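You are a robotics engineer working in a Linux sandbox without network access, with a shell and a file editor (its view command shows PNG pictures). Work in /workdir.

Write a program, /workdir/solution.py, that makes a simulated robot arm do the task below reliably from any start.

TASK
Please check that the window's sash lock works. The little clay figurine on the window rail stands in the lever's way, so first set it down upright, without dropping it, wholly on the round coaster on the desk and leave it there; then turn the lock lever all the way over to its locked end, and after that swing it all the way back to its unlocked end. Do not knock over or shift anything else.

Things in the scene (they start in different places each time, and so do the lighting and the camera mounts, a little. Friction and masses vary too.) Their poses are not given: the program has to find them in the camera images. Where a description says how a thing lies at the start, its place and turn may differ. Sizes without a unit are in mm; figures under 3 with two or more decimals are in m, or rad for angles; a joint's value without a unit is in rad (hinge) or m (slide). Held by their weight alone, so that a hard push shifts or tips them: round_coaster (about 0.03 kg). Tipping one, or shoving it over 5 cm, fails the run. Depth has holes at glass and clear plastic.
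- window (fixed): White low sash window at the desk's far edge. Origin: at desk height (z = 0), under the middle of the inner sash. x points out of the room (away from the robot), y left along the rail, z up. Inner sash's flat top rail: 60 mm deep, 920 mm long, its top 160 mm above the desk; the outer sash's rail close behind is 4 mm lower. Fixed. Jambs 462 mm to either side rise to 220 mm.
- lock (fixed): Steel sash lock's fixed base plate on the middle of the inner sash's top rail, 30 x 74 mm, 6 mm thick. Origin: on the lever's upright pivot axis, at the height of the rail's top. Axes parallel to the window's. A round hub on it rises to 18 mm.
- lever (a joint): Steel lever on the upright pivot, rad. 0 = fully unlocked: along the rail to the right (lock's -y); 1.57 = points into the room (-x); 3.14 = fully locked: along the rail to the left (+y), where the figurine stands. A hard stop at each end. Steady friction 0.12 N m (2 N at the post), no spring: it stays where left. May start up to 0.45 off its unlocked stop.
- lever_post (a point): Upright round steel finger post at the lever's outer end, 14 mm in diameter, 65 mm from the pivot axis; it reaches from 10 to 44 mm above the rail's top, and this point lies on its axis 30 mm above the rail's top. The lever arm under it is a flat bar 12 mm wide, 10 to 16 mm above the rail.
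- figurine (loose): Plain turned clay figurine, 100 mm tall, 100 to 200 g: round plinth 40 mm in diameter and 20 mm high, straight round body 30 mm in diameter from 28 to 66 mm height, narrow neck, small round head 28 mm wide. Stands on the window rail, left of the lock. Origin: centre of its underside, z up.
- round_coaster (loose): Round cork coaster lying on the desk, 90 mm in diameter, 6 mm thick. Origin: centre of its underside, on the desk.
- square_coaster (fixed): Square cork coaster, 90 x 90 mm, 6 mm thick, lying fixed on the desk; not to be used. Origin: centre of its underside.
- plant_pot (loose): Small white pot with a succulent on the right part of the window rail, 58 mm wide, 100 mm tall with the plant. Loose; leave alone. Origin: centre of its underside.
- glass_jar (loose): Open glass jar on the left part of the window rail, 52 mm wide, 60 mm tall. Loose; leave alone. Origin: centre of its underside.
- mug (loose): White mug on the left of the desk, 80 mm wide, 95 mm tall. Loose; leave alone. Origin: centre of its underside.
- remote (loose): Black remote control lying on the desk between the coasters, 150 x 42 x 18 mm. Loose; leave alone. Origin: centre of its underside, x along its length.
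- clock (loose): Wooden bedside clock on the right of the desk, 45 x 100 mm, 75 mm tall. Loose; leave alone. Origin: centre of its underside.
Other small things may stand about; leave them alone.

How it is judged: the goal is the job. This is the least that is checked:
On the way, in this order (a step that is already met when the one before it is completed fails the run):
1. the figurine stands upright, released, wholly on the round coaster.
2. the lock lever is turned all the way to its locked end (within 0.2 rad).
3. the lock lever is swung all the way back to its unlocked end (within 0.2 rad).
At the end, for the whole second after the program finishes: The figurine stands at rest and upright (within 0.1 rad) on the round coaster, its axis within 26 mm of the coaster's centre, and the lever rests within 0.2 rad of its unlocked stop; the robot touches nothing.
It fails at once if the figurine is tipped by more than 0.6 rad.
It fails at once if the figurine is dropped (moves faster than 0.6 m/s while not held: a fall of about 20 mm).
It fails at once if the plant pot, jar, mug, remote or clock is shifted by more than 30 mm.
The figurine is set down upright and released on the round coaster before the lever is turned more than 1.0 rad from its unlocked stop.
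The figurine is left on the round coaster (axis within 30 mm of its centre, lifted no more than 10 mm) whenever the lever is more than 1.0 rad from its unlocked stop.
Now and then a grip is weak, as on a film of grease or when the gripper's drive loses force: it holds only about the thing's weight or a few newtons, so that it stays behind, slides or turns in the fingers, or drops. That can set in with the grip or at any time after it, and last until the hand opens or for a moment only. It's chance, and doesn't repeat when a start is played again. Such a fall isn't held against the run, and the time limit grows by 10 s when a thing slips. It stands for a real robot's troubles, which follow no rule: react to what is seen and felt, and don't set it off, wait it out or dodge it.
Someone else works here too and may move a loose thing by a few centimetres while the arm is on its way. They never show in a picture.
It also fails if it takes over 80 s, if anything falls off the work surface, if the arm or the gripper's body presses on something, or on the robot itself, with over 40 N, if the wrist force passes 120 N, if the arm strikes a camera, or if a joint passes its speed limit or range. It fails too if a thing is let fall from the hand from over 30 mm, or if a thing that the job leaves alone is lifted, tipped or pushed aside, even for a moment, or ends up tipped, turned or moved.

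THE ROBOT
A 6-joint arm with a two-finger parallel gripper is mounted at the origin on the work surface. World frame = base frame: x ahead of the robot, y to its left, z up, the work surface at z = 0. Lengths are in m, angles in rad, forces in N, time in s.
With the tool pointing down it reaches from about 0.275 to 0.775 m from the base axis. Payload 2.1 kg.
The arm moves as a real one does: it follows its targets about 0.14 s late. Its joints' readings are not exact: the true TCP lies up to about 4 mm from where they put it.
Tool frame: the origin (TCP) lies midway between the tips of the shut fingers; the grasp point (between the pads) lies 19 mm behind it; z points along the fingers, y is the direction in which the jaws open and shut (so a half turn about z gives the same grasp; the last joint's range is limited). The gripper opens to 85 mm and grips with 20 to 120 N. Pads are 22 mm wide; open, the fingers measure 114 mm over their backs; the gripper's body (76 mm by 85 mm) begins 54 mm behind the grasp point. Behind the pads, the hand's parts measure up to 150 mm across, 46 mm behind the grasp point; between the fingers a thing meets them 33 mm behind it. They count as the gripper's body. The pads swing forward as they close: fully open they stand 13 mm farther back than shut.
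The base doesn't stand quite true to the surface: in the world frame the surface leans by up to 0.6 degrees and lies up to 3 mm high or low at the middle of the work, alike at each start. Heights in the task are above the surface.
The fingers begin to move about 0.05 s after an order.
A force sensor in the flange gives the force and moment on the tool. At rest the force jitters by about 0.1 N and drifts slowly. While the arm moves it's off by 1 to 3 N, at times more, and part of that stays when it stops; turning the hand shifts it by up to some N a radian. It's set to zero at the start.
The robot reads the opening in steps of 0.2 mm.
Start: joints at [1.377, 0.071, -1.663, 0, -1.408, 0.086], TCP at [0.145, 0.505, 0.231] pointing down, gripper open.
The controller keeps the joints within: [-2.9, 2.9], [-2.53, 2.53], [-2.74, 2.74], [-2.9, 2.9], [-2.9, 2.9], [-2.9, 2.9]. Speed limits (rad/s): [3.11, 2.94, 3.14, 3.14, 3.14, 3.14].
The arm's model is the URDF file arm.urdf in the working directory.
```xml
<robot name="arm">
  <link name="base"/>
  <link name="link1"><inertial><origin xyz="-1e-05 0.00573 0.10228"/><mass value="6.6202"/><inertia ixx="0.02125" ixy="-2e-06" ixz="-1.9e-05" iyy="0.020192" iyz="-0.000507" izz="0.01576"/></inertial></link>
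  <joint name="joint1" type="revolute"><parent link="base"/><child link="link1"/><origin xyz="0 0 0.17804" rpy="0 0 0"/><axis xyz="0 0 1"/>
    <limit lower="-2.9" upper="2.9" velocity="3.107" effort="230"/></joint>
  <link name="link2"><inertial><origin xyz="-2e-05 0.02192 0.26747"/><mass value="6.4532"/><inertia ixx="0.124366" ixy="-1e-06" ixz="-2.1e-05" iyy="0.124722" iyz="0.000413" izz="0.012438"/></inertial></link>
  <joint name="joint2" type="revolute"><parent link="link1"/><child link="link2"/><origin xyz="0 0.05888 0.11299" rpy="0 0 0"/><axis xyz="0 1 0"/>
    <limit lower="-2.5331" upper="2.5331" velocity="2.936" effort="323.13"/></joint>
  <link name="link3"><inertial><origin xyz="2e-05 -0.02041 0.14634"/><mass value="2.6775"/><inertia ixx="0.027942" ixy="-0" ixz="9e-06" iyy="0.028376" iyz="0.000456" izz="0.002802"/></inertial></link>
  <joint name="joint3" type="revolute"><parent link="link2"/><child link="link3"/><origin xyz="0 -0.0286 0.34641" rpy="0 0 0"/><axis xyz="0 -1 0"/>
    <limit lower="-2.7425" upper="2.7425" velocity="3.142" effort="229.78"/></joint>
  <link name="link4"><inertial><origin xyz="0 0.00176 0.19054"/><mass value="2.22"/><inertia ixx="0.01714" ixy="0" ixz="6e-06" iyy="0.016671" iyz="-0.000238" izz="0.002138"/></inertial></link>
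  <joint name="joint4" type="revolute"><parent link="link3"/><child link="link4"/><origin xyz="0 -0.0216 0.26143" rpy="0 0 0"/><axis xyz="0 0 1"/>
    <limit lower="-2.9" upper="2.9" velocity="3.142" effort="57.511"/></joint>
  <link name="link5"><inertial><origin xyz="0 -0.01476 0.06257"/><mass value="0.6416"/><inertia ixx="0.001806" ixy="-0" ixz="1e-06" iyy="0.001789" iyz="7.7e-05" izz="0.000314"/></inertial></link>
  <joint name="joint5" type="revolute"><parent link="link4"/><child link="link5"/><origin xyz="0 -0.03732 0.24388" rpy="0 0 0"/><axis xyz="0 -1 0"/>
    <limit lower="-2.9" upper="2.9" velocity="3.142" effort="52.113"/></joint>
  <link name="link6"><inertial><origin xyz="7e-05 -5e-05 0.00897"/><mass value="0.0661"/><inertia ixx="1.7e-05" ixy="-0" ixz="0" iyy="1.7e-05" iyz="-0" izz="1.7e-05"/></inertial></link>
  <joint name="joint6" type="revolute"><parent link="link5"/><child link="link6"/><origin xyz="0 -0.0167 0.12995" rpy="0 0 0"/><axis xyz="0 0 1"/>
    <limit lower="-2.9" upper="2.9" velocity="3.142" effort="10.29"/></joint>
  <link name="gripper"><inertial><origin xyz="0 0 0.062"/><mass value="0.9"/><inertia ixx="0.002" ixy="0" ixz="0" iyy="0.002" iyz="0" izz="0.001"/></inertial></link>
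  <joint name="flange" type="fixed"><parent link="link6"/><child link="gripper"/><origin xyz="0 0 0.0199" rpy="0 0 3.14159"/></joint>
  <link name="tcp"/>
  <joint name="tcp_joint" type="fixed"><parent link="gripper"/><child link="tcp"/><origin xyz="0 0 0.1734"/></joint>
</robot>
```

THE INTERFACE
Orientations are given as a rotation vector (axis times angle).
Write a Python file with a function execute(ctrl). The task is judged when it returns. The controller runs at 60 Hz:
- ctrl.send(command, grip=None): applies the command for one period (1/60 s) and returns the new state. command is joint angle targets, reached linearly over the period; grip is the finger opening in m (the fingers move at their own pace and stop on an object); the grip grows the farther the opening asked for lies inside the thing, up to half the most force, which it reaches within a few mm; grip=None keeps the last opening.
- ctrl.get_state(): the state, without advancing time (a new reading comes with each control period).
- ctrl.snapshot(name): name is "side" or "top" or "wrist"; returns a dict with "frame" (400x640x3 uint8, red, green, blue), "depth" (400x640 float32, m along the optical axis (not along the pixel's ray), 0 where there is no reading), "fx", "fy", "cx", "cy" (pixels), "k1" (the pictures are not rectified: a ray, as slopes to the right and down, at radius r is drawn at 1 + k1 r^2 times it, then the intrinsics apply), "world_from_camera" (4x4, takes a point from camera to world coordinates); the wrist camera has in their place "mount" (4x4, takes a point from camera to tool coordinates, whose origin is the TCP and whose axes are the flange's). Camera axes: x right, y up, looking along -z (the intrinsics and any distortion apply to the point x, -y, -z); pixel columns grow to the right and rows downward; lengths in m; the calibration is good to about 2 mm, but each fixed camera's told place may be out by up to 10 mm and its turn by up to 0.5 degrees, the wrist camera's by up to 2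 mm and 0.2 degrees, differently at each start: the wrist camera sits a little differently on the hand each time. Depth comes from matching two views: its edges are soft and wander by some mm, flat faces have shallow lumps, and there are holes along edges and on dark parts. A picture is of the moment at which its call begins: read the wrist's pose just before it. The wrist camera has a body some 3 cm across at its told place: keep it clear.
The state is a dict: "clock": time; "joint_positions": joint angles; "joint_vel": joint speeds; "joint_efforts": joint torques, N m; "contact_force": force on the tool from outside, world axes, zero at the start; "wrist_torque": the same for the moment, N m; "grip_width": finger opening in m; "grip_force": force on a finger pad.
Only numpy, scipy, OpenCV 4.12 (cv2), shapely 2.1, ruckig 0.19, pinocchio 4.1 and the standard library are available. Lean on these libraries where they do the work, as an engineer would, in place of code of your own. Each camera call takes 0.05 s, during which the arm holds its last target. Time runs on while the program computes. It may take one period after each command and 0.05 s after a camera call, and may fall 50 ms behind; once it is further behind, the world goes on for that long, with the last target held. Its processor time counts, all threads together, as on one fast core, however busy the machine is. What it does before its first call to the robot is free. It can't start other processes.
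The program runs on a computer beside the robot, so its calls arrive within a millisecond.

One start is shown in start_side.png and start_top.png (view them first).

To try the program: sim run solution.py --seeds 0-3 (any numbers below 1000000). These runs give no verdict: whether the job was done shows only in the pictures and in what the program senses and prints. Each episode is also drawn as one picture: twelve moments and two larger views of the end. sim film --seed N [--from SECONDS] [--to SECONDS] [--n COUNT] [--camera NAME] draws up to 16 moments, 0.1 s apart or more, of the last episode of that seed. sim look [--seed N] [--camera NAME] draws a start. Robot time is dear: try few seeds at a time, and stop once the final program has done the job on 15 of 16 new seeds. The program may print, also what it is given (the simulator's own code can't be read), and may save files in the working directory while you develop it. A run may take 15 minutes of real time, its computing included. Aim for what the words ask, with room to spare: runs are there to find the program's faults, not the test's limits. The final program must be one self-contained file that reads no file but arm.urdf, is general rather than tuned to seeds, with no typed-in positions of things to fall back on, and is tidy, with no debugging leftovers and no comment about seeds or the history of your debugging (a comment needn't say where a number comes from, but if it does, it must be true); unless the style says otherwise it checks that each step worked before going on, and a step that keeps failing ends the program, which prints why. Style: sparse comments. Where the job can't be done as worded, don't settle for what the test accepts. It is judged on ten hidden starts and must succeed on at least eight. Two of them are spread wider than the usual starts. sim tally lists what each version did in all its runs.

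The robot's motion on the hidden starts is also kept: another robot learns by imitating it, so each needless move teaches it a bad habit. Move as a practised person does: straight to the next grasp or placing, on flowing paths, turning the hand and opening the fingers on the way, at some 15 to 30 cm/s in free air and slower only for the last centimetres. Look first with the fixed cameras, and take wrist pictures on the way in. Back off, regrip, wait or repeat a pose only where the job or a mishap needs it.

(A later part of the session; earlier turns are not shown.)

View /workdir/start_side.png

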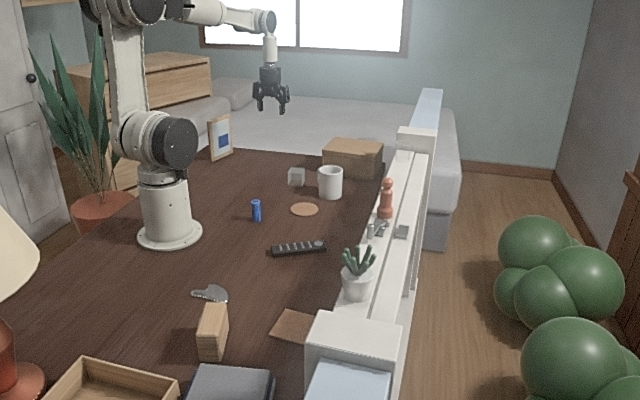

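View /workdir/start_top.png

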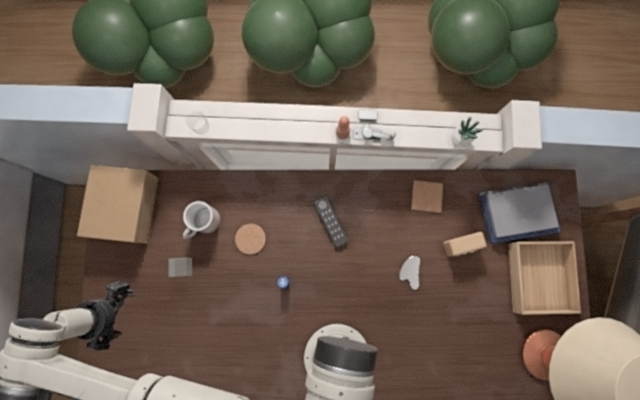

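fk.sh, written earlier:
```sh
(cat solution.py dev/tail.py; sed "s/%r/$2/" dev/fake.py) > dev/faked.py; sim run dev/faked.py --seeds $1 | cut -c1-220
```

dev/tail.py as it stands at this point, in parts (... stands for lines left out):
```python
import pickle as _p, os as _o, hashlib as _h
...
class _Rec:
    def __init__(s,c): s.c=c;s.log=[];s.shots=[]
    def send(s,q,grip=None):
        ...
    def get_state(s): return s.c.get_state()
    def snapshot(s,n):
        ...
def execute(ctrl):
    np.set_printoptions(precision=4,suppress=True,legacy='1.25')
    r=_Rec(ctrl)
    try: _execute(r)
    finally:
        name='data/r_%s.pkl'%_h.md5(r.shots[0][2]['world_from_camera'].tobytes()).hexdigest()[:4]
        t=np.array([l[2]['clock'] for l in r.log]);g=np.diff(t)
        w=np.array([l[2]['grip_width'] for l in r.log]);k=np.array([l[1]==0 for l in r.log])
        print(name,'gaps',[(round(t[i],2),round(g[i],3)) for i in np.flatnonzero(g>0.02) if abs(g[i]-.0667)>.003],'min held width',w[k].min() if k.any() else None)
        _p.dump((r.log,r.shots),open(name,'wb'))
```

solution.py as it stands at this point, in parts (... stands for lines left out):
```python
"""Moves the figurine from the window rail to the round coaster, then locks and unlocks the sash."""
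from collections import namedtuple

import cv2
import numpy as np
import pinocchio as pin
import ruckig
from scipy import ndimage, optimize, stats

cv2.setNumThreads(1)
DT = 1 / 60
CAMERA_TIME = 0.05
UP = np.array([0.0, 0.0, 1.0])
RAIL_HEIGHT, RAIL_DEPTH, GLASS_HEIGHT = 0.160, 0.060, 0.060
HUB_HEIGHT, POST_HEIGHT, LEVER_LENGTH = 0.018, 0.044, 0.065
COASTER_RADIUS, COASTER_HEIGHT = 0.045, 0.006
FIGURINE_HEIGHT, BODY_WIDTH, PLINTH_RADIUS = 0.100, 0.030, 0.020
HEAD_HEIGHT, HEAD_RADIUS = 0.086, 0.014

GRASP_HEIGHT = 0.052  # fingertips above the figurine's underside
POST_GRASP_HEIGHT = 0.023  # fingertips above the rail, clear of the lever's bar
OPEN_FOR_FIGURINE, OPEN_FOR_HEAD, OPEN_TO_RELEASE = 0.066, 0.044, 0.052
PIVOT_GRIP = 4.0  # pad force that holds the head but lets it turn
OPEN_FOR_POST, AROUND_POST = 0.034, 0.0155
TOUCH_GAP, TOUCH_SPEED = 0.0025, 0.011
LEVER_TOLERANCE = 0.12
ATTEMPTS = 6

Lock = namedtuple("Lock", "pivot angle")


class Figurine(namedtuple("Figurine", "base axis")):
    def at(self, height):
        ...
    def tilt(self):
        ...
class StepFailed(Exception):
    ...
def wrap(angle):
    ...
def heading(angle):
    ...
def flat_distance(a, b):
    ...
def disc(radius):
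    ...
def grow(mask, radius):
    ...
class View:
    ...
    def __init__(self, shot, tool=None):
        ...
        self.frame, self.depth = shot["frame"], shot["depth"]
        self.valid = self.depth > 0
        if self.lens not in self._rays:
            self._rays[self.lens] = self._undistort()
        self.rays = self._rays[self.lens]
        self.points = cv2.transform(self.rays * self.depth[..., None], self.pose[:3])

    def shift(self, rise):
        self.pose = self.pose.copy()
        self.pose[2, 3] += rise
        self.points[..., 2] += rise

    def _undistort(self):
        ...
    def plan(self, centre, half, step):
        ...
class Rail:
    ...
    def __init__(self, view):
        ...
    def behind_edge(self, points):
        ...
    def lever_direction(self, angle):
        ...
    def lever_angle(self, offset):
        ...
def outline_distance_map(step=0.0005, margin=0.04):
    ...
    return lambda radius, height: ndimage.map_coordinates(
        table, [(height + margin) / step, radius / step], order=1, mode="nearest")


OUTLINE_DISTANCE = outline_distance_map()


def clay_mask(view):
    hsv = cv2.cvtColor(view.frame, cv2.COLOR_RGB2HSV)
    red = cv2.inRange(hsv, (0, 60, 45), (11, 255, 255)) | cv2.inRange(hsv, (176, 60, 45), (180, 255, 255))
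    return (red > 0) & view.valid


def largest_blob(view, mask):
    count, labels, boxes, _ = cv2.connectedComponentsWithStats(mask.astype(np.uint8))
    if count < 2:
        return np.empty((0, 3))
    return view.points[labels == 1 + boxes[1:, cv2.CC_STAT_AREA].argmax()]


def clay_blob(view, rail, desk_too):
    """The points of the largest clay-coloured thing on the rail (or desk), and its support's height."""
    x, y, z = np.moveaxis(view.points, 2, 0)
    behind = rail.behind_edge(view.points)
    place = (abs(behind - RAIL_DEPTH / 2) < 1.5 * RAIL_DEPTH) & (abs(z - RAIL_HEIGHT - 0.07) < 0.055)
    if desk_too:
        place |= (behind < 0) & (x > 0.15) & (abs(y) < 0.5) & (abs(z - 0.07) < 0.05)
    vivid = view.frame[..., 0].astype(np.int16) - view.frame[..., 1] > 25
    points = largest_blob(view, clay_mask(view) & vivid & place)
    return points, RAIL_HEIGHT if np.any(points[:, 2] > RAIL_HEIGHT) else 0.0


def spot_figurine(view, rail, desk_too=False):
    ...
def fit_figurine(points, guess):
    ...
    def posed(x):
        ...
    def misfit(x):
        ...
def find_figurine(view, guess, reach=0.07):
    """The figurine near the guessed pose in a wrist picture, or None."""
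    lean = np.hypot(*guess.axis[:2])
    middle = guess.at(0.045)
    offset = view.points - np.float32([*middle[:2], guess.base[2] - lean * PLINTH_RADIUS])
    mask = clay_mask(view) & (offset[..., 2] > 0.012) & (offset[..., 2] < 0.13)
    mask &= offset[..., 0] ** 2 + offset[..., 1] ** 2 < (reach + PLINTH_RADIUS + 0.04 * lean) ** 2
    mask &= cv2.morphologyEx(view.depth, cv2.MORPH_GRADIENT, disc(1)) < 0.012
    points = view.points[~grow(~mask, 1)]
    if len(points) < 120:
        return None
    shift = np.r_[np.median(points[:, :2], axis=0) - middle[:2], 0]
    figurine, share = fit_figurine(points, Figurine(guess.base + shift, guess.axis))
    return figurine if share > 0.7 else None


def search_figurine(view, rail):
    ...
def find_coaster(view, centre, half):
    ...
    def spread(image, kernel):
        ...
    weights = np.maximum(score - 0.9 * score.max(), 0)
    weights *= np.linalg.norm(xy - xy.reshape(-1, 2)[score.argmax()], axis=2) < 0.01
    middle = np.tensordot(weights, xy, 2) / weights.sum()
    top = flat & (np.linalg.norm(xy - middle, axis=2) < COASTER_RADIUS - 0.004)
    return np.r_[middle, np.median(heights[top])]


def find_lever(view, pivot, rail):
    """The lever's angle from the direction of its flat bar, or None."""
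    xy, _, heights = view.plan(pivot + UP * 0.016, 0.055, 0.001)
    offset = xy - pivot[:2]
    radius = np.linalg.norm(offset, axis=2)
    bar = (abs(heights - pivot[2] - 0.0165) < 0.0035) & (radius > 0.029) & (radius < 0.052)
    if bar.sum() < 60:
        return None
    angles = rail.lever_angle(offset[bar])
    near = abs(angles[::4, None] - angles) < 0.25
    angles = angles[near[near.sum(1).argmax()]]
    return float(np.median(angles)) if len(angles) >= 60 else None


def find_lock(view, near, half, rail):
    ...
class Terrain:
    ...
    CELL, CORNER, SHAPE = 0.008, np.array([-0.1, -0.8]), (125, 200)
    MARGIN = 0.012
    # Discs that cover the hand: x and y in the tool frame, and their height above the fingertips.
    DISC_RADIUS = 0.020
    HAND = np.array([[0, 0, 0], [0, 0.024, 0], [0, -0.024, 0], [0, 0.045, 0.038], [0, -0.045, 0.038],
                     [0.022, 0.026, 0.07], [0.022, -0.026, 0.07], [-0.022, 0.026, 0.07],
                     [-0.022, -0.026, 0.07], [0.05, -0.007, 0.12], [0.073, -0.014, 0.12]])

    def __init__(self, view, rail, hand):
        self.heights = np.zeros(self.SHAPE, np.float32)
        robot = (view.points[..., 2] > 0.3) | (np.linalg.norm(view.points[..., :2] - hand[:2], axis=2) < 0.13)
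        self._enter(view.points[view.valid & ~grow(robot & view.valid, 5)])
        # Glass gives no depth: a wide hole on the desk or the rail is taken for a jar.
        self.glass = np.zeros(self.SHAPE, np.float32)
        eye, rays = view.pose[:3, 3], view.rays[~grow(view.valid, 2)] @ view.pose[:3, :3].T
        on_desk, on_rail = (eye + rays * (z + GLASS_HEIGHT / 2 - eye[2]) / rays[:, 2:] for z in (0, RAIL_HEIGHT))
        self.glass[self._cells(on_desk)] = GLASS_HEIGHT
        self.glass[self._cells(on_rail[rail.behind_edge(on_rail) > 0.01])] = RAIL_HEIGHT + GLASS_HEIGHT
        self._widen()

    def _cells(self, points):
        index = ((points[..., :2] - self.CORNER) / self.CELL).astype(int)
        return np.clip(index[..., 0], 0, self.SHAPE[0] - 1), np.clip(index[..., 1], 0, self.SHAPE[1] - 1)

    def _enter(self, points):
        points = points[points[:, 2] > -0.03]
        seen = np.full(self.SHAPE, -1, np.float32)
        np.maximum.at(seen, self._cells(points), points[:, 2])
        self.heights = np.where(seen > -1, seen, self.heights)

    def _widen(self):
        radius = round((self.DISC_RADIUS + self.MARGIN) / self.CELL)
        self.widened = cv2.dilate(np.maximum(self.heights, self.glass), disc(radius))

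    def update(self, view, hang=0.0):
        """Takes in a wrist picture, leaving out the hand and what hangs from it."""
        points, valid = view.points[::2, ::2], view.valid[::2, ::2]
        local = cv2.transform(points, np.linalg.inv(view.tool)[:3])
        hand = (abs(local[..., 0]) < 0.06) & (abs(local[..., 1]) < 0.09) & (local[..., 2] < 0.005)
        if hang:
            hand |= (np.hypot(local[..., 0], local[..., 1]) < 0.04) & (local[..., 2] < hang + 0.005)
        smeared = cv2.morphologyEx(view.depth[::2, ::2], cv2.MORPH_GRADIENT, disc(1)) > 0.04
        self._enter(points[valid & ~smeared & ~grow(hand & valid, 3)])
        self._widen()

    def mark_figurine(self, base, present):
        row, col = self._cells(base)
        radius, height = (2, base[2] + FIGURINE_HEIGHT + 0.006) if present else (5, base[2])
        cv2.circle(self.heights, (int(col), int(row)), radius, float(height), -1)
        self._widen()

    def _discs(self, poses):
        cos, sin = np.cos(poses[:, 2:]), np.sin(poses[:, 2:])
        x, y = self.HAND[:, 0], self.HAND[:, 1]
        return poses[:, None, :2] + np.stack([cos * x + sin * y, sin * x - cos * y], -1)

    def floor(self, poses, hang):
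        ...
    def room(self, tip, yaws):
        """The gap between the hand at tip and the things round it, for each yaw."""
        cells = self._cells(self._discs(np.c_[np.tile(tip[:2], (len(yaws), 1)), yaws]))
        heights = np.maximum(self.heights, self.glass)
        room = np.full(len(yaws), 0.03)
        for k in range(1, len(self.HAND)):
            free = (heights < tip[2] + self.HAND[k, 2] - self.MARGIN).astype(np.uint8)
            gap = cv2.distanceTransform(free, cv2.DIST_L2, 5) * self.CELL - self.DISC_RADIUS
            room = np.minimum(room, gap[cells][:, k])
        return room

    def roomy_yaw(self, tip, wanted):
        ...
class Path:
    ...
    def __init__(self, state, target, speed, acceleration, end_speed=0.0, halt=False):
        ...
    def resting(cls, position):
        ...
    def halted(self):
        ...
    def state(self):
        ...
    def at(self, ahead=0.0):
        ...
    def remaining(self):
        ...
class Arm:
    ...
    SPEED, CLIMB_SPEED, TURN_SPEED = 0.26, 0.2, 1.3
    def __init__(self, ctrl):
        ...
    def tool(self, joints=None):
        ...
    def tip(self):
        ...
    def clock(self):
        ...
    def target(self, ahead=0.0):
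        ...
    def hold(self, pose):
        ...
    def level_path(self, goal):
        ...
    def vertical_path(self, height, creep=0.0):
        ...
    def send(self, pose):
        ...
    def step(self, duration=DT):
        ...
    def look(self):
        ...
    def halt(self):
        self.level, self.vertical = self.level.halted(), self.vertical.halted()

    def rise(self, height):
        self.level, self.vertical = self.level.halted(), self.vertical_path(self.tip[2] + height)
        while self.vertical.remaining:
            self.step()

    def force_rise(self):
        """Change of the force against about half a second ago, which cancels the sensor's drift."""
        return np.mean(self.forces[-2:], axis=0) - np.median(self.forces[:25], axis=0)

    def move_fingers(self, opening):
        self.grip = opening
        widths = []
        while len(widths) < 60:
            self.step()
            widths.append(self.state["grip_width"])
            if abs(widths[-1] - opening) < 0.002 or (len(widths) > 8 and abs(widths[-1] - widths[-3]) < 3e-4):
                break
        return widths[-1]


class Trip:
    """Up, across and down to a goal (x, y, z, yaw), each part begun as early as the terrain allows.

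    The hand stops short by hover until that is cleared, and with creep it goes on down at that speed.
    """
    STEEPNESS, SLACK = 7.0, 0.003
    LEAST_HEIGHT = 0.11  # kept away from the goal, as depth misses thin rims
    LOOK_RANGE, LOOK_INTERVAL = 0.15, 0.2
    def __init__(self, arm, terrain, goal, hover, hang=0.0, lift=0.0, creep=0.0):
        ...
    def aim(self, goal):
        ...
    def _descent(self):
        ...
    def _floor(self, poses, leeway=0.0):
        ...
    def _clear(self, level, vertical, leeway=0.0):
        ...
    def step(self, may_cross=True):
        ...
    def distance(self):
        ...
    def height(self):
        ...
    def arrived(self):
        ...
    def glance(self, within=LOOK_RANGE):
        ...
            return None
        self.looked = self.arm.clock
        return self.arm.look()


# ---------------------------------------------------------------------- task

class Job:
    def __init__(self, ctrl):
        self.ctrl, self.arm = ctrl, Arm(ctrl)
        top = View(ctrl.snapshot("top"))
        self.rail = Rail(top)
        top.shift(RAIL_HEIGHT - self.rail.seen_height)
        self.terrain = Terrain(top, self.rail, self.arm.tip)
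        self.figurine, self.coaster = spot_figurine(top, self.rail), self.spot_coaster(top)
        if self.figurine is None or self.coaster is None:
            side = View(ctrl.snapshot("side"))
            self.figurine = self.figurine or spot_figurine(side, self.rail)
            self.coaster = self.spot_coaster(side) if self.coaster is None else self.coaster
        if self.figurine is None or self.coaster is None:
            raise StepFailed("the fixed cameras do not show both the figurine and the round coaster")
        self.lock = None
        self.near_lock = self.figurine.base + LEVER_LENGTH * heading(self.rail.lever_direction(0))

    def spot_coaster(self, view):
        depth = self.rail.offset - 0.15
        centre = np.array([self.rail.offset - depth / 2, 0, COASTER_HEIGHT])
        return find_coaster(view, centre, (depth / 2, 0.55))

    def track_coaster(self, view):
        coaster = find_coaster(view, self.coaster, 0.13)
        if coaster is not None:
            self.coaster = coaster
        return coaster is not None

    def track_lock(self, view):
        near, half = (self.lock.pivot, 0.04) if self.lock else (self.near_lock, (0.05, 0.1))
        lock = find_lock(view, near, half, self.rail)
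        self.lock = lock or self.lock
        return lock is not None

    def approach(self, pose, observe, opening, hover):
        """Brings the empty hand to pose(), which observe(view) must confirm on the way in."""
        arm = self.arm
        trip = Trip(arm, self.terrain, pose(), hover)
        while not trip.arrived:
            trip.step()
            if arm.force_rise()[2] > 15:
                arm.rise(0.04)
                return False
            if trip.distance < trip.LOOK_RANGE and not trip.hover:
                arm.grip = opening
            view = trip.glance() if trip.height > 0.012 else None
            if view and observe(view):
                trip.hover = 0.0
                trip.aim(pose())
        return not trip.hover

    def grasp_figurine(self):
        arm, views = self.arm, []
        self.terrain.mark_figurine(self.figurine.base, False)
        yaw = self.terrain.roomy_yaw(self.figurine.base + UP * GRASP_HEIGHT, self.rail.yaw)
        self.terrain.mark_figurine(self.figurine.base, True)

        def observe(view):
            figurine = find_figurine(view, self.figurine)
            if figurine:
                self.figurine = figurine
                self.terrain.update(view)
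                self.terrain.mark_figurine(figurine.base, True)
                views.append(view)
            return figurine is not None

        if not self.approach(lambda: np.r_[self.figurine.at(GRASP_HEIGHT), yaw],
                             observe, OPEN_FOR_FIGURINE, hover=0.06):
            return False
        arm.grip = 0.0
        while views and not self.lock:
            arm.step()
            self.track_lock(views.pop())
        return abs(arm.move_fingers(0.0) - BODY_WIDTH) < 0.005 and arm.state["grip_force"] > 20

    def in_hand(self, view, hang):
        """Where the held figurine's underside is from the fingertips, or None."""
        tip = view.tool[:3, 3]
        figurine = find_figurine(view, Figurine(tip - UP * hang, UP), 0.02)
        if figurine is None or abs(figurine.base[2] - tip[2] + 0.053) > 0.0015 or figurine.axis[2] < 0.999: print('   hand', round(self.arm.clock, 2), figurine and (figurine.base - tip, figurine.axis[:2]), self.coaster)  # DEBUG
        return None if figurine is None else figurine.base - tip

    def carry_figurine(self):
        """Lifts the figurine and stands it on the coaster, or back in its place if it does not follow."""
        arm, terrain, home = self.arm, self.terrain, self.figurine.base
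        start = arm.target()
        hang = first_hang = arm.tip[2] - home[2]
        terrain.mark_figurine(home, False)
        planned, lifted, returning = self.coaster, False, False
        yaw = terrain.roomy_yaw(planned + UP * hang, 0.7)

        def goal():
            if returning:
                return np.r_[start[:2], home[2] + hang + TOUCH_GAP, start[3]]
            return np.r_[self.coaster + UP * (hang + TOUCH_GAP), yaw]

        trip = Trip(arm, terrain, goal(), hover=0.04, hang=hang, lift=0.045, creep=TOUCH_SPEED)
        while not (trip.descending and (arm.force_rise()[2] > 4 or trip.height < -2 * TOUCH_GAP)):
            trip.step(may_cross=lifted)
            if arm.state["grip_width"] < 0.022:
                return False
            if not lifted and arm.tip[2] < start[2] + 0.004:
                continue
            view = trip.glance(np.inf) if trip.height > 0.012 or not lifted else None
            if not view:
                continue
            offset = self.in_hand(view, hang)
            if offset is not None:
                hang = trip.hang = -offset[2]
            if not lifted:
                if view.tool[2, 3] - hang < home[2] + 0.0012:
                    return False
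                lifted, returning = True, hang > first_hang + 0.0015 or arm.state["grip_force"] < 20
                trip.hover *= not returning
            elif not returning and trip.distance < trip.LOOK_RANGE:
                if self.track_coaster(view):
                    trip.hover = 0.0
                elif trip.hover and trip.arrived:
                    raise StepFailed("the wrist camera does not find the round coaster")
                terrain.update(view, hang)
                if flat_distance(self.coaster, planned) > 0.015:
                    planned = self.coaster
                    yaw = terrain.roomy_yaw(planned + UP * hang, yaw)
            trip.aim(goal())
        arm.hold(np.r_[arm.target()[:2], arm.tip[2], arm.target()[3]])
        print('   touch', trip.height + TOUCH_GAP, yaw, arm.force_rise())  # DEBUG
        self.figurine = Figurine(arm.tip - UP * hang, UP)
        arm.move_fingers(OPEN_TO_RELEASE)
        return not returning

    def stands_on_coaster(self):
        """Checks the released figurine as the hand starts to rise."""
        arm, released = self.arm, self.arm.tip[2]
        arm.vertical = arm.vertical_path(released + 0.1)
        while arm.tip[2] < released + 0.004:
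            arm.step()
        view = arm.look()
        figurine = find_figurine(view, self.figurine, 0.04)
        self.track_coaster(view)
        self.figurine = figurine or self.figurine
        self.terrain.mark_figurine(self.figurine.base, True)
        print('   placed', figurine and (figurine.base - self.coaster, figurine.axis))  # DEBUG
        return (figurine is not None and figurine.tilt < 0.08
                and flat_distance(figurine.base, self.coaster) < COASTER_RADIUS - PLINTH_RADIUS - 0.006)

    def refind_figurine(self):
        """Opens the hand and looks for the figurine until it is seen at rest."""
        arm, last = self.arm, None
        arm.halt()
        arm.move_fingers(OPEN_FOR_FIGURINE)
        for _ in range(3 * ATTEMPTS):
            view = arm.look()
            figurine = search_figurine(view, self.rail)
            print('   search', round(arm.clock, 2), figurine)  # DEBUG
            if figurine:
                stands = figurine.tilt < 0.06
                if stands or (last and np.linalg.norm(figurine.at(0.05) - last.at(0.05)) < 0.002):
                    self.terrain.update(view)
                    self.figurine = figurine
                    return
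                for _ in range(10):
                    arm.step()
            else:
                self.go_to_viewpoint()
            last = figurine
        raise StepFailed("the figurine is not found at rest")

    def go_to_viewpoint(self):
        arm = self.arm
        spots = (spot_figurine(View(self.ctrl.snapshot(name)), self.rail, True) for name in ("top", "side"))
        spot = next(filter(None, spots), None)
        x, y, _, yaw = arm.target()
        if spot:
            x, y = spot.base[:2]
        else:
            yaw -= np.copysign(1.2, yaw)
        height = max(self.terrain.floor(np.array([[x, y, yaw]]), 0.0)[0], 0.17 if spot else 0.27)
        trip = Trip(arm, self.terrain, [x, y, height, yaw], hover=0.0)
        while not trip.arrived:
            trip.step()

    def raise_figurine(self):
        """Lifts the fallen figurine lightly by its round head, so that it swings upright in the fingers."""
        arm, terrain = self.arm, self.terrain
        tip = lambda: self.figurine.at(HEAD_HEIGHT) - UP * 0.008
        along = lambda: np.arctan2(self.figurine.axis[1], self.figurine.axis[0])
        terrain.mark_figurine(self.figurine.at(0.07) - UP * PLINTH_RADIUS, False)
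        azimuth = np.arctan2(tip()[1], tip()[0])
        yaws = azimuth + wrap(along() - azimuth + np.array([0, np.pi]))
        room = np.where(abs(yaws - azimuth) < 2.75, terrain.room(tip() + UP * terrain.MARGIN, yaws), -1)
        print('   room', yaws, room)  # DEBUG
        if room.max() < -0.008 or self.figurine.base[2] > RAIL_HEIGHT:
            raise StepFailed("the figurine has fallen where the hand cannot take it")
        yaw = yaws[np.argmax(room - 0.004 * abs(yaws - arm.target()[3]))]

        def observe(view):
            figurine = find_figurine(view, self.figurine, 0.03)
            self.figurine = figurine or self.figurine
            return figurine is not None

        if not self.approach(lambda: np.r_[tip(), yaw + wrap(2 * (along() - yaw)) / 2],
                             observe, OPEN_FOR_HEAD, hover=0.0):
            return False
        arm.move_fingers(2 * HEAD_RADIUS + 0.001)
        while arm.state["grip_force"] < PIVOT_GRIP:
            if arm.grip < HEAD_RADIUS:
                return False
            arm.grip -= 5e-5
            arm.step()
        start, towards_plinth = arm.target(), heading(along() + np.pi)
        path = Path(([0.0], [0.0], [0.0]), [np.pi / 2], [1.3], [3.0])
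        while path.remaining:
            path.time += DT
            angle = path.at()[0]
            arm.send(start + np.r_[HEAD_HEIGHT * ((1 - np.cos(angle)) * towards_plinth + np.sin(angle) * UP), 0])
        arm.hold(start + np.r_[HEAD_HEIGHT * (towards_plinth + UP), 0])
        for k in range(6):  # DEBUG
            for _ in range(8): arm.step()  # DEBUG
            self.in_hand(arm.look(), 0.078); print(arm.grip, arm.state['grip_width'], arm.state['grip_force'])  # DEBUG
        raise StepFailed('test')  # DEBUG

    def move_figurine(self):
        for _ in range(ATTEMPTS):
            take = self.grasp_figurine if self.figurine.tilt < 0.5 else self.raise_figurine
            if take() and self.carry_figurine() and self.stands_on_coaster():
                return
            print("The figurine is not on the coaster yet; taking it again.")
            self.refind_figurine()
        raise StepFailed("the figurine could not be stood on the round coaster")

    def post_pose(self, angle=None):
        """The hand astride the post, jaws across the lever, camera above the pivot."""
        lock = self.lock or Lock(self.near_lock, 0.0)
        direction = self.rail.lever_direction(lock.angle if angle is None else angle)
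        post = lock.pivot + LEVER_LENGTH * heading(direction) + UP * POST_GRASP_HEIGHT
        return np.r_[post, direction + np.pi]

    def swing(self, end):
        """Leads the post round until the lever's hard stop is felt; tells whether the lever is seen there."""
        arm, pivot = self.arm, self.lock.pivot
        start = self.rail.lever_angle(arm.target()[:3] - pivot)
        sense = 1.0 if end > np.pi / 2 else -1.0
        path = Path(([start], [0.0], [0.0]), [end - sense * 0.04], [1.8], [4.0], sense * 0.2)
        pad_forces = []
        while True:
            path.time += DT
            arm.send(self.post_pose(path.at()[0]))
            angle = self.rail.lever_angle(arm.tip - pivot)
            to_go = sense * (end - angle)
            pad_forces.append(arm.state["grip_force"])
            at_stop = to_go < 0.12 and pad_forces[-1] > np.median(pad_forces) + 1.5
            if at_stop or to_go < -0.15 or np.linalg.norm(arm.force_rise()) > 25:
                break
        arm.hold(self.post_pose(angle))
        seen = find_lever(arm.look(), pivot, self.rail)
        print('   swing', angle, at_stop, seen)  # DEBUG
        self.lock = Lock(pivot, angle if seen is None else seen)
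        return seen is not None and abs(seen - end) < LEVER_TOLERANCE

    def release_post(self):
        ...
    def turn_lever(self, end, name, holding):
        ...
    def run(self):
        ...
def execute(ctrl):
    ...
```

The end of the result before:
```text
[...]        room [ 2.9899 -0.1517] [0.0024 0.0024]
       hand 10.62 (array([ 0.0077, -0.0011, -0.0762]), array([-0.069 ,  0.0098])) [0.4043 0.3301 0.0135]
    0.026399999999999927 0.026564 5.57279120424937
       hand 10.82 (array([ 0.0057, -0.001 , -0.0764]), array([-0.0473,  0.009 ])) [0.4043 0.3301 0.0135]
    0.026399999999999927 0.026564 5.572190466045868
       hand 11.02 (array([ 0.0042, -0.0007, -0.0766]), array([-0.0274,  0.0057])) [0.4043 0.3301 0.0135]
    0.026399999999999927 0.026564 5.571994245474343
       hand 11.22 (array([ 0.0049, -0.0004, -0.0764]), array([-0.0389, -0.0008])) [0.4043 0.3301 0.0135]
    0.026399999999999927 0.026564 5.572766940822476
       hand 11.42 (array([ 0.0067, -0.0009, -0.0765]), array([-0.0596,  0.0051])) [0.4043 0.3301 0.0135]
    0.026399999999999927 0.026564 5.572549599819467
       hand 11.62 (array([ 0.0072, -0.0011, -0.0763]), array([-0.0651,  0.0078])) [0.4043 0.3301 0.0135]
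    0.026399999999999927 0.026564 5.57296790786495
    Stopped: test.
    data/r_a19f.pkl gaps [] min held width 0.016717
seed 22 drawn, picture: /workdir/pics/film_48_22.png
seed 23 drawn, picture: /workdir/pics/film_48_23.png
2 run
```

```bash
cd /workdir; python3 - <<'E'
s=open('solution.py').read()
def rep(a,b):
    global s
    assert a in s,a
    s=s.replace(a,b)
# terrain: figurine as its own layer
a=s.index("def clay_mask");b=s.index("def clay_blob")
s=s[:a]+s[b:]
rep('''    def shift(self, rise):''','''    @cached_property
    def clay(self):
        """Pixels of the figurine's colour."""
        hsv = cv2.cvtColor(self.frame, cv2.COLOR_RGB2HSV)
        red = cv2.inRange(hsv, (0, 60, 45), (11, 255, 255)) | cv2.inRange(hsv, (176, 60, 45), (180, 255, 255))
        return (red > 0) & self.valid

    def shift(self, rise):''')
rep("from collections import namedtuple\n","from collections import namedtuple\nfrom functools import cached_property\n")
rep("""    points = largest_blob(view, clay_mask(view) & vivid & place)
""","""    _, labels = cv2.connectedComponents((view.clay & vivid & place).astype(np.uint8))
    areas = np.bincount(labels.ravel(), minlength=2)
    points = view.points[labels == 1 + areas[1:].argmax()]
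""")
rep("clay_mask(view) &","view.clay &")
rep('''    def __init__(self, view, rail, hand):
        self.heights = np.zeros(self.SHAPE, np.float32)''','''    def __init__(self, view, rail, hand, figurine):
        self.heights, self.figurine = np.zeros(self.SHAPE, np.float32), figurine''')
rep("self._enter(view.points[view.valid & ~grow(robot & view.valid, 5)])","self._enter(view.points[view.valid & ~grow(robot & view.valid, 5) & ~self._figurine_pixels(view, 1)])")
rep('''    def _enter(self, points):''','''    def _figurine_pixels(self, view, stride):
        if self.figurine is None:
            return False
        offset = view.points[::stride, ::stride] - self.figurine.at(FIGURINE_HEIGHT / 2).astype(np.float32)
        near = (np.einsum("ijk,ijk->ij", offset, offset) < 0.08 ** 2) & (offset[..., 2] > -0.04)
        return grow(view.clay[::stride, ::stride] & near, 3)

    def _enter(self, points):''')
rep('''        if self.figurine is None:
            return False
        offset = view''','''        offset = view''')
rep('''        self.widened = cv2.dilate(np.maximum(self.heights, self.glass), disc(radius))''','''        heights = np.maximum(self.heights, self.glass)
        if self.figurine:
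            for point in (self.figurine.at(h) for h in (0.02, 0.05, HEAD_HEIGHT)):
                row, col = self._cells(point)
                patch = heights[max(row - 1, 0):row + 2, max(col - 1, 0):col + 2]
                np.maximum(patch, point[2] + 0.02, out=patch)
        self.widened = cv2.dilate(heights, disc(radius))''')
rep("leaving out the hand and what hangs from it","leaving out the hand and the figurine")
rep("""        self._enter(points[valid & ~smeared & ~grow(hand & valid, 3)])
""","""        keep = valid & ~smeared & ~grow(hand & valid, 3)
        self._enter(points[keep & ~self._figurine_pixels(view, 2) if self.figurine else keep])
""")
a=s.index("    def mark_figurine");b=s.index("    def _discs")
s=s[:a]+'''    def mark_figurine(self, figurine):
        self.figurine = figurine
        self._widen()

'''+s[b:]
rep("between the hand at tip and the things round it","between the hand at tip and all things but the figurine")
a=s.index("class Job:");b=s.index("    def post_pose")
s=s[:a]+'''class Job:
    def __init__(self, ctrl):
        self.ctrl, self.arm = ctrl, Arm(ctrl)
        top = View(ctrl.snapshot("top"))
        self.rail = Rail(top)
        top.shift(RAIL_HEIGHT - self.rail.seen_height)
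        self.figurine, self.coaster = spot_figurine(top, self.rail), spot_coaster(top, self.rail)
        if self.figurine is None or self.coaster is None:
            side = View(ctrl.snapshot("side"))
            self.figurine = self.figurine or spot_figurine(side, self.rail)
            self.coaster = spot_coaster(side, self.rail) if self.coaster is None else self.coaster
        if self.figurine is None or self.coaster is None:
            raise StepFailed("the fixed cameras do not show both the figurine and the round coaster")
        self.terrain = Terrain(top, self.rail, self.arm.tip, self.figurine)
        self.lock = None
        self.near_lock = self.figurine.base + LEVER_LENGTH * heading(self.rail.lever_direction(0))

    def note_figurine(self, figurine):
        if figurine:
            self.figurine = figurine
            self.terrain.mark_figurine(figurine)
        return figurine is not None

    def track_coaster(self, view):
        coaster = find_coaster(view, self.coaster, 0.13)
        if coaster is not None:
            self.coaster = coaster
        return coaster is not None

    def track_lock(self, view):
        near, half = (self.lock.pivot, 0.04) if self.lock else (self.near_lock, (0.05, 0.1))
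        lock = find_lock(view, near, half, self.rail)
        self.lock = lock or self.lock
        return lock is not None

    def approach(self, pose, observe, opening, hover):
        """Brings the empty hand to pose(), which observe(view) corrects on the way in."""
        arm = self.arm
        trip = Trip(arm, self.terrain, pose(), hover)
        while not trip.arrived:
            trip.step()
            if arm.force_rise()[2] > 15:
                arm.rise(0.04)
                return False
            if trip.distance < trip.LOOK_RANGE and not trip.hover:
                arm.grip = opening
            view = trip.glance() if trip.height > 0.012 else None
            if view and observe(view):
                trip.hover = 0.0
                trip.aim(pose())
        return not trip.hover

    def grasp_figurine(self, again):
        arm, views = self.arm, []
        wanted = arm.target()[3] if again else self.rail.yaw
        yaw = self.terrain.roomy_yaw(self.figurine.at(GRASP_HEIGHT), wanted)

        def observe(view):
            seen = self.note_figurine(find_figurine(view, self.figurine))
            if seen:
                self.terrain.update(view)
                views.append(view)
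            return seen

        if not self.approach(lambda: np.r_[self.figurine.at(GRASP_HEIGHT), yaw],
                             observe, OPEN_FOR_FIGURINE, hover=0.0 if again else 0.06):
            return False
        arm.grip = 0.0
        while views and not self.lock:
            arm.step()
            self.track_lock(views.pop())
        return abs(arm.move_fingers(0.0) - BODY_WIDTH) < 0.005 and arm.state["grip_force"] > FIRM_GRIP

    def raise_figurine(self):
        """Lifts the fallen figurine lightly by its round head, so that it swings upright in the fingers."""
        arm, terrain = self.arm, self.terrain

        def pose(yaw):
            along = np.arctan2(self.figurine.axis[1], self.figurine.axis[0])
            return np.r_[self.figurine.at(HEAD_GRASP_HEIGHT + 0.008) - UP * 0.008, yaw + wrap(2 * (along - yaw)) / 2]

        x, y, z, along = pose(0.0)
        azimuth = np.arctan2(y, x)
        yaws = azimuth + wrap(along - azimuth + np.array([0, np.pi]))
        room = np.where(abs(yaws - azimuth) < 2.75, terrain.room([x, y, z + 0.016], yaws), -1)
        print('   room', yaws, room)  # DEBUG
        if room.max() < -0.008:
            raise StepFailed("the figurine has fallen where the hand cannot take it")
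        yaw = yaws[np.argmax(room - 0.004 * abs(yaws - arm.target()[3]))]
        if not self.approach(lambda: pose(yaw), lambda view: self.note_figurine(find_figurine(view, self.figurine, 0.03)),
                             OPEN_FOR_HEAD, hover=0.0):
            return False
        if not arm.pinch(2 * HEAD_RADIUS, PIVOT_GRIP):
            return False
        start, inward = arm.target(), -self.figurine.axis * [1, 1, 0]

        def arc(angle):
            return start + HEAD_HEIGHT * np.r_[(1 - np.cos(angle)) * inward + np.sin(angle) * UP, 0]

        arm.sweep(arc, 0.0, np.pi / 2)
        for _ in range(ATTEMPTS):
            arm.wait(0.15)
            held = self.held_figurine(arm.look(), HEAD_GRASP_HEIGHT)
            if held and held.tilt < 0.15:
                self.figurine = held
                return arm.move_fingers(0.0) > EMPTY_WIDTH
        arm.sweep(arc, np.pi / 2, 0.05)
        return False

    @staticmethod
    def held_figurine(view, hang):
        figurine = find_figurine(view, Figurine(view.tool[:3, 3] - UP * hang, UP), 0.03)
        if figurine is None or abs(figurine.base[2] - view.tool[2, 3] + 0.053) > 0.0015 or figurine.axis[2] < 0.999: print('   hand', figurine and (figurine.base - view.tool[:3, 3], figurine.axis[:2]))  # DEBUG
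        return figurine

    def carry_figurine(self, lifted):
        """Sets the held figurine down on the coaster, or back in its place if it slips as it is lifted."""
        arm, terrain, home = self.arm, self.terrain, self.figurine.base
        start, hang = arm.target(), arm.tip[2] - home[2]
        terrain.mark_figurine(None)
        planned, returning = self.coaster, False
        yaw = terrain.roomy_yaw(planned + UP * hang, 0.7)

        def goal():
            if returning:
                return np.r_[start[:2], home[2] + hang + TOUCH_GAP, start[3]]
            return np.r_[self.coaster + UP * (hang + TOUCH_GAP), yaw]

        trip = Trip(arm, terrain, goal(), hover=0.04, hang=hang, lift=0.0 if lifted else 0.045, creep=TOUCH_SPEED)
        while not (trip.descending and (arm.force_rise()[2] > 4 or trip.height < -2 * TOUCH_GAP)):
            trip.step(may_cross=lifted)
            weak, rise = arm.state["grip_force"] < FIRM_GRIP, arm.tip[2] - start[2]
            if arm.state["grip_width"] < EMPTY_WIDTH or (weak and not lifted and rise < 0.002):
                return False
            view = trip.glance(np.inf) if (trip.height > 0.012 if lifted else rise > 0.004) else None
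            if not view:
                continue
            held = self.held_figurine(view, hang)
            if held:
                hang = view.tool[2, 3] - held.base[2] + PLINTH_RADIUS * np.sin(held.tilt)
            if not lifted:
                if held and held.base[2] < home[2] + 0.0012:
                    return False
                lifted, returning = True, weak or hang > trip.hang + 0.002
            elif not returning and trip.distance < trip.LOOK_RANGE:
                if self.track_coaster(view):
                    trip.hover = 0.0
                elif trip.hover and trip.arrived:
                    raise StepFailed("the wrist camera does not find the round coaster")
                terrain.update(view, hang)
                if flat_distance(self.coaster, planned) > 0.015:
                    planned = self.coaster
                    yaw = terrain.roomy_yaw(planned + UP * hang, yaw)
            trip.hang, trip.hover = hang, 0.0 if returning else trip.hover
            trip.aim(goal())
        x, y, _, yaw = arm.target()
        arm.hold(np.array([x, y, arm.tip[2], yaw]))
        print('   touch', trip.height + TOUCH_GAP, yaw, arm.force_rise())  # DEBUG
        self.note_figurine(Figurine(arm.tip - UP * hang, UP))
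        arm.move_fingers(OPEN_TO_RELEASE)
        return not returning

    def is_placed(self, view):
        self.track_coaster(view)
        print('   placed', self.figurine.base - self.coaster, self.figurine.axis)  # DEBUG
        return (self.figurine.tilt < 0.06
                and flat_distance(self.figurine.base, self.coaster) < COASTER_RADIUS - PLINTH_RADIUS - 0.006)

    def check_placing(self):
        """Looks at the released figurine as the hand starts to rise."""
        arm, released = self.arm, self.arm.tip[2]
        arm.vertical = arm.vertical_path(released + 0.1)
        while arm.tip[2] < released + 0.004:
            arm.step()
        view = arm.look()
        return self.note_figurine(find_figurine(view, self.figurine, 0.04)) and self.is_placed(view)

    def refind_figurine(self):
        """Opens the hand and looks for the figurine until it is seen at rest; returns that picture."""
        arm, last = self.arm, None
        arm.halt()
        arm.move_fingers(OPEN_FOR_FIGURINE)
        for _ in range(4 * ATTEMPTS):
            view = arm.look()
            figurine = search_figurine(view, self.rail)
            print('   search', round(arm.clock, 2), figurine)  # DEBUG
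            if figurine is None:
                self.go_to_viewpoint()
            elif figurine.tilt < 0.03 or (last and np.linalg.norm(figurine.base - last.base) < 0.002):
                self.note_figurine(figurine)
                self.terrain.update(view)
                return view
            else:
                arm.wait(0.2)
            last = figurine
        raise StepFailed("the figurine is not found at rest")

    def go_to_viewpoint(self):
        """Hovers over the figurine if a fixed camera shows it, else rises and turns the wrist camera."""
        arm = self.arm
        spots = (spot_figurine(View(self.ctrl.snapshot(name)), self.rail, True) for name in ("top", "side"))
        spot = next(filter(None, spots), None)
        x, y, _, yaw = arm.target()
        if spot is None or flat_distance(spot.base, (x, y)) < 0.02:
            yaw -= np.copysign(1.3, yaw)
        if spot:
            x, y = spot.base[:2]
        height = max(self.terrain.floor(np.array([[x, y, yaw]]), 0.0)[0], spot.base[2] + 0.14 if spot else 0.29)
        trip = Trip(arm, self.terrain, [x, y, height, yaw], hover=0.0)
        while not trip.arrived:
            trip.step()

    def move_figurine(self):
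        for attempt in range(ATTEMPTS):
            fallen = self.figurine.tilt > 0.5
            held = self.raise_figurine() if fallen else self.grasp_figurine(again=attempt > 0)
            if held and self.carry_figurine(lifted=fallen) and self.check_placing():
                return
            print("The figurine slipped or was missed; looking for it.")
            if self.is_placed(self.refind_figurine()):
                return
        raise StepFailed("the figurine could not be stood on the round coaster")

'''+s[b:]
rep("self.figurine.at(HEAD_GRASP_HEIGHT + 0.008) - UP * 0.008","self.figurine.at(HEAD_HEIGHT) - UP * HEAD_INSET")
rep("arm.look(), HEAD_GRASP_HEIGHT)","arm.look(), HEAD_HEIGHT - HEAD_INSET)")
rep("POST_GRASP_HEIGHT = ","HEAD_INSET = 0.008  # fingertips beyond the head's centre when a fallen figurine is raised\nPOST_GRASP_HEIGHT = ")
rep("TOUCH_GAP, TOUCH_SPEED =","FIRM_GRIP, EMPTY_WIDTH = 35.0, 0.020\nTOUCH_GAP, TOUCH_SPEED =")
rep('''def find_lever(''','''def spot_coaster(view, rail):
    """The round coaster anywhere between the robot's base and the window, or None."""
    depth = rail.offset - 0.15
    return find_coaster(view, np.array([rail.offset - depth / 2, 0, COASTER_HEIGHT]), (depth / 2, 0.55))


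def find_lever(''')
rep('''    def force_rise(self):''','''    def wait(self, duration):
        for _ in range(round(duration / DT)):
            self.step()

    def sweep(self, curve, start, end):
        """Follows curve(angle) from start to end."""
        path = Path(([start], [0.0], [0.0]), [end], [1.3], [3.0])
        while path.remaining:
            path.time += DT
            self.send(curve(path.at()[0]))
        self.hold(curve(end))

    def force_rise(self):''')
rep('''        return widths[-1]
''','''        return widths[-1]

    def pinch(self, width, force):
        """Closes slowly on a thing of about that width until the pads feel the force."""
        self.move_fingers(width)
        while self.state["grip_force"] < force and self.grip > EMPTY_WIDTH:
            self.grip -= 5e-5
            self.step()
        return self.grip > EMPTY_WIDTH
''')
rep("return seen is not None and abs(seen - end) < LEVER_TOLERANCE","return at_stop if seen is None else abs(seen - end) < LEVER_TOLERANCE")
rep("tells whether the lever is seen there","tells whether it got there")
open('solution.py','w').write(s)
t=open('dev/tail.py').read()
t=t.replace("_p.dump((r.log,r.shots),","_p.dump((r.log,[(n,st,w if i<1 or i>len(r.shots)-12 else None) for i,(n,st,w) in enumerate(r.shots)]),")
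open('dev/tail.py','w').write(t)
E
cat > dev/t3.py <<'E'
import sys;sys.path.insert(0,'.')
from solution import *
import pickle,glob
np.set_printoptions(precision=3,suppress=True)
for f in sorted(glob.glob('data/g*'))+sorted(glob.glob('data/r_*')):
    try: d=pickle.load(open(f,'rb'))
    except Exception: continue
    s=d['top'] if isinstance(d,dict) else d[1][0][2]
    v=View(s);r=Rail(v);v.shift(.16-r.seen_height);g=spot_figurine(v,r,True)
    T=Terrain(v,r,np.array([.145,.505,.23]),g)
    print(f,len(clay_blob(v,r,True)[0]),g.base,spot_coaster(v,r),round(r.seen_height,3),round(T.roomy_yaw(g.at(.052),r.yaw)-r.yaw,2), isinstance(d,dict) and getattr(spot_figurine(View(d['side']),r,True),'base',None))
E
python3 dev/t3.py; sh dev/fk.sh 23-24 "(1.3,1.6,0.04)"
```

```text
data/g000_939.pkl 186 [0.628 0.153 0.16 ] [0.447 0.169 0.01 ] 0.165 0.0 [0.628 0.143 0.16 ]
data/g001_942.pkl 196 [0.59  0.084 0.16 ] [0.466 0.26  0.011] 0.16 0.0 [0.614 0.068 0.16 ]
data/g002_1242.pkl 189 [0.606 0.103 0.16 ] [0.367 0.261 0.011] 0.165 0.0 [0.615 0.097 0.16 ]
data/g003_1244.pkl 165 [0.587 0.002 0.16 ] [ 0.431 -0.217  0.007] 0.166 0.0 [0.602 0.003 0.16 ]
data/g004_1243.pkl 193 [0.613 0.066 0.16 ] [ 0.403 -0.244  0.003] 0.15 0.0 [0.619 0.054 0.16 ]
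data/g005_1245.pkl 156 [0.615 0.026 0.16 ] [ 0.423 -0.269  0.007] 0.156 0.0 [0.63  0.015 0.16 ]
data/g006_1801.pkl 186 [0.611 0.194 0.16 ] [0.459 0.223 0.007] 0.162 0.0 [0.618 0.195 0.16 ]
data/g007_1798.pkl 171 [0.6   0.071 0.16 ] [0.431 0.206 0.006] 0.162 0.0 [0.62  0.071 0.16 ]
data/g008_1804.pkl 191 [0.59  0.071 0.16 ] [0.379 0.189 0.01 ] 0.16 0.0 [0.601 0.057 0.16 ]
data/g009_1807.pkl 188 [0.635 0.116 0.16 ] [ 0.452 -0.245  0.007] 0.162 0.0 [0.628 0.108 0.16 ]
data/g010_2323.pkl 188 [0.591 0.173 0.16 ] [ 0.407 -0.091  0.007] 0.157 0.0 [0.613 0.159 0.16 ]
data/g011_2316.pkl 178 [ 0.616 -0.058  0.16 ] [ 0.435 -0.208  0.005] 0.158 0.0 [ 0.628 -0.064  0.16 ]
data/r_0189.pkl 195 [0.59  0.084 0.16 ] [0.467 0.26  0.012] 0.16 0.0 False
data/r_0605.pkl 190 [0.613 0.107 0.16 ] [0.422 0.14  0.009] 0.157 0.0 False
data/r_0b43.pkl 187 [0.628 0.153 0.16 ] [0.447 0.169 0.01 ] 0.165 0.0 False
data/r_1f36.pkl 184 [0.604 0.092 0.16 ] [ 0.39  -0.264  0.005] 0.149 0.0 False
data/r_2000.pkl 158 [0.634 0.223 0.16 ] [0.461 0.339 0.01 ] 0.17 0.0 False
data/r_2631.pkl 160 [0.637 0.205 0.16 ] [0.496 0.11  0.009] 0.167 0.0 False
data/r_2def.pkl 186 [0.605 0.102 0.16 ] [0.367 0.261 0.01 ] 0.165 0.0 False
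data/r_3024.pkl 166 [0.587 0.002 0.16 ] [ 0.431 -0.217  0.007] 0.166 0.0 False
data/r_3192.pkl 180 [0.611 0.194 0.16 ] [0.459 0.223 0.007] 0.162 0.0 False
data/r_3839.pkl 164 [0.606 0.067 0.16 ] [0.336 0.334 0.01 ] 0.166 0.0 False
data/r_460a.pkl 191 [0.59  0.071 0.16 ] [0.379 0.188 0.01 ] 0.159 0.0 False
data/r_514d.pkl 177 [ 0.616 -0.057  0.16 ] [ 0.435 -0.208  0.005] 0.158 0.0 False
data/r_55a1.pkl 148 [0.604 0.007 0.16 ] [0.349 0.258 0.012] 0.167 0.0 False
data/r_60ea.pkl 189 [0.611 0.177 0.16 ] [0.374 0.248 0.009] 0.157 0.0 False
data/r_6f0e.pkl 192 [0.613 0.066 0.16 ] [ 0.403 -0.244  0.003] 0.15 0.0 False
data/r_a19f.pkl 197 [0.62  0.155 0.16 ] [0.385 0.307 0.01 ] 0.164 0.0 False
data/r_b1b7.pkl 156 [ 0.608 -0.004  0.16 ] [ 0.454 -0.137  0.005] 0.157 0.0 False
data/r_ba38.pkl 157 [0.615 0.026 0.16 ] [ 0.423 -0.269  0.007] 0.156 0.0 False
data/r_be76.pkl 181 [ 0.592 -0.077  0.16 ] [0.436 0.144 0.009] 0.163 0.0 False
data/r_cb23.pkl 187 [0.591 0.173 0.16 ] [ 0.407 -0.091  0.007] 0.157 0.0 False
data/r_f83b.pkl 170 [0.6   0.071 0.16 ] [0.431 0.206 0.006] 0.162 0.0 False
data/r_fe2d.pkl 174 [ 0.593 -0.065  0.16 ] [0.448 0.252 0.008] 0.167 0.0 False
data/r_fe3e.pkl 188 [0.635 0.116 0.16 ] [ 0.452 -0.245  0.007] 0.162 0.0 False
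seed 23: ran (26.78 s, 0.05 s of it while the program computed)
  peaks (forces smoothed over 0.04 s; joint_speed as a share of its limit): {'wrist_N': 11.6, 'joint_speed': 0.62}; upsets: ['round_coaster was moved 27 mm at 1.5 s']
  printed:
       hand None
       hand None
    The figurine slipped or was missed; looking for it.
       search 5.87 Figurine(base=array([0.4362, 0.2629, 0.0316]), axis=array([-0.9486,  0.2858, -0.136 ]))
       search 6.13 Figurine(base=array([0.4234, 0.2344, 0.0276]), axis=array([-0.916 ,  0.3908, -0.0908]))
       search 6.4 Figurine(base=array([0.4152, 0.2167, 0.0279]), axis=array([-0.8794,  0.4669, -0.0927]))
       search 6.67 Figurine(base=array([0.4111, 0.2086, 0.0279]), axis=array([-0.8662,  0.4933, -0.0793]))
       search 6.93 None
       search 8.48 Figurine(base=array([0.4084, 0.2039, 0.027 ]), axis=array([-0.8498,  0.5197, -0.088 ]))
       search 8.75 Figurine(base=array([0.4084, 0.2036, 0.0271]), axis=array([-0.8451,  0.5269, -0.0905]))
       placed [ 0.0027 -0.1287  0.0139] [-0.8451  0.5269 -0.0905]
       room [-0.5575  2.5841] [0.03 0.03]
       hand (array([ 0.0033, -0.0028, -0.0768]), array([-0.0308,  0.0229]))
       hand (array([ 0.0008, -0.0014, -0.0772]), array([0.    , 0.0067]))
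       hand (array([ 0.0008, -0.002 , -0.0772]), array([0.0032, 0.0138]))
       hand (array([ 0.0016, -0.0013, -0.0771]), array([-0.0083,  0.0061]))
       hand (array([ 0.0018, -0.0008, -0.0771]), array([-0.0083,  0.0014]))
       hand (array([ 0.002 , -0.0007, -0.0771]), array([-0.0102,  0.0074]))
       hand (array([ 0.0023, -0.0001, -0.0772]), array([-0.0133,  0.0007]))
       hand (array([ 0.0026,  0.0003, -0.0772]), array([-0.0177,  0.0009]))
       hand (array([ 0.0021,  0.0009, -0.0772]), array([-0.0134, -0.0017]))
       touch -0.00022835401523385807 0.7 [ 0.9325 -0.5414  6.7086]
       placed [ 0.0016  0.0008 -0.0002] [-0.0029 -0.0074  1.    ]
       swing 3.1392371463394353 True 3.111009978113855
       swing -0.009367130825107317 True 0.0040991122991775875
       end Lock(pivot=array([0.6232, 0.1028, 0.1665]), angle=0.00011371636306467536)
    The figurine stands on the coaster; the lock was locked and unlocked again.
    data/r_a19f.pkl gaps [(6.93, 0.117)] min held width 0.016717
seed 24: ran (7.55 s)
  peaks (forces smoothed over 0.04 s; joint_speed as a share of its limit): {'wrist_N': 11.51, 'joint_speed': 0.33}
  printed:
       hand None
       hand None
    The figurine slipped or was missed; looking for it.
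       search 5.93 Figurine(base=array([ 0.4936, -0.1139,  0.0226]), axis=array([ 0.4145, -0.9054, -0.092 ]))
       search 6.2 Figurine(base=array([ 0.4931, -0.1143,  0.0226]), axis=array([ 0.4116, -0.9067, -0.0923]))
       placed [0.0921 0.0741 0.0156] [ 0.4116 -0.9067 -0.0923]
       room [-1.1447  1.9969] [-0.02 -0.02]
    Stopped: the figurine has fallen where the hand cannot take it.
    data/r_1b4f.pkl gaps [] min held width 0.016717
seed 23 drawn, picture: /workdir/pics/film_50_23.png
seed 24 drawn, picture: /workdir/pics/film_50_24.png
2 run
```

View /workdir/pics/film_50_24.png

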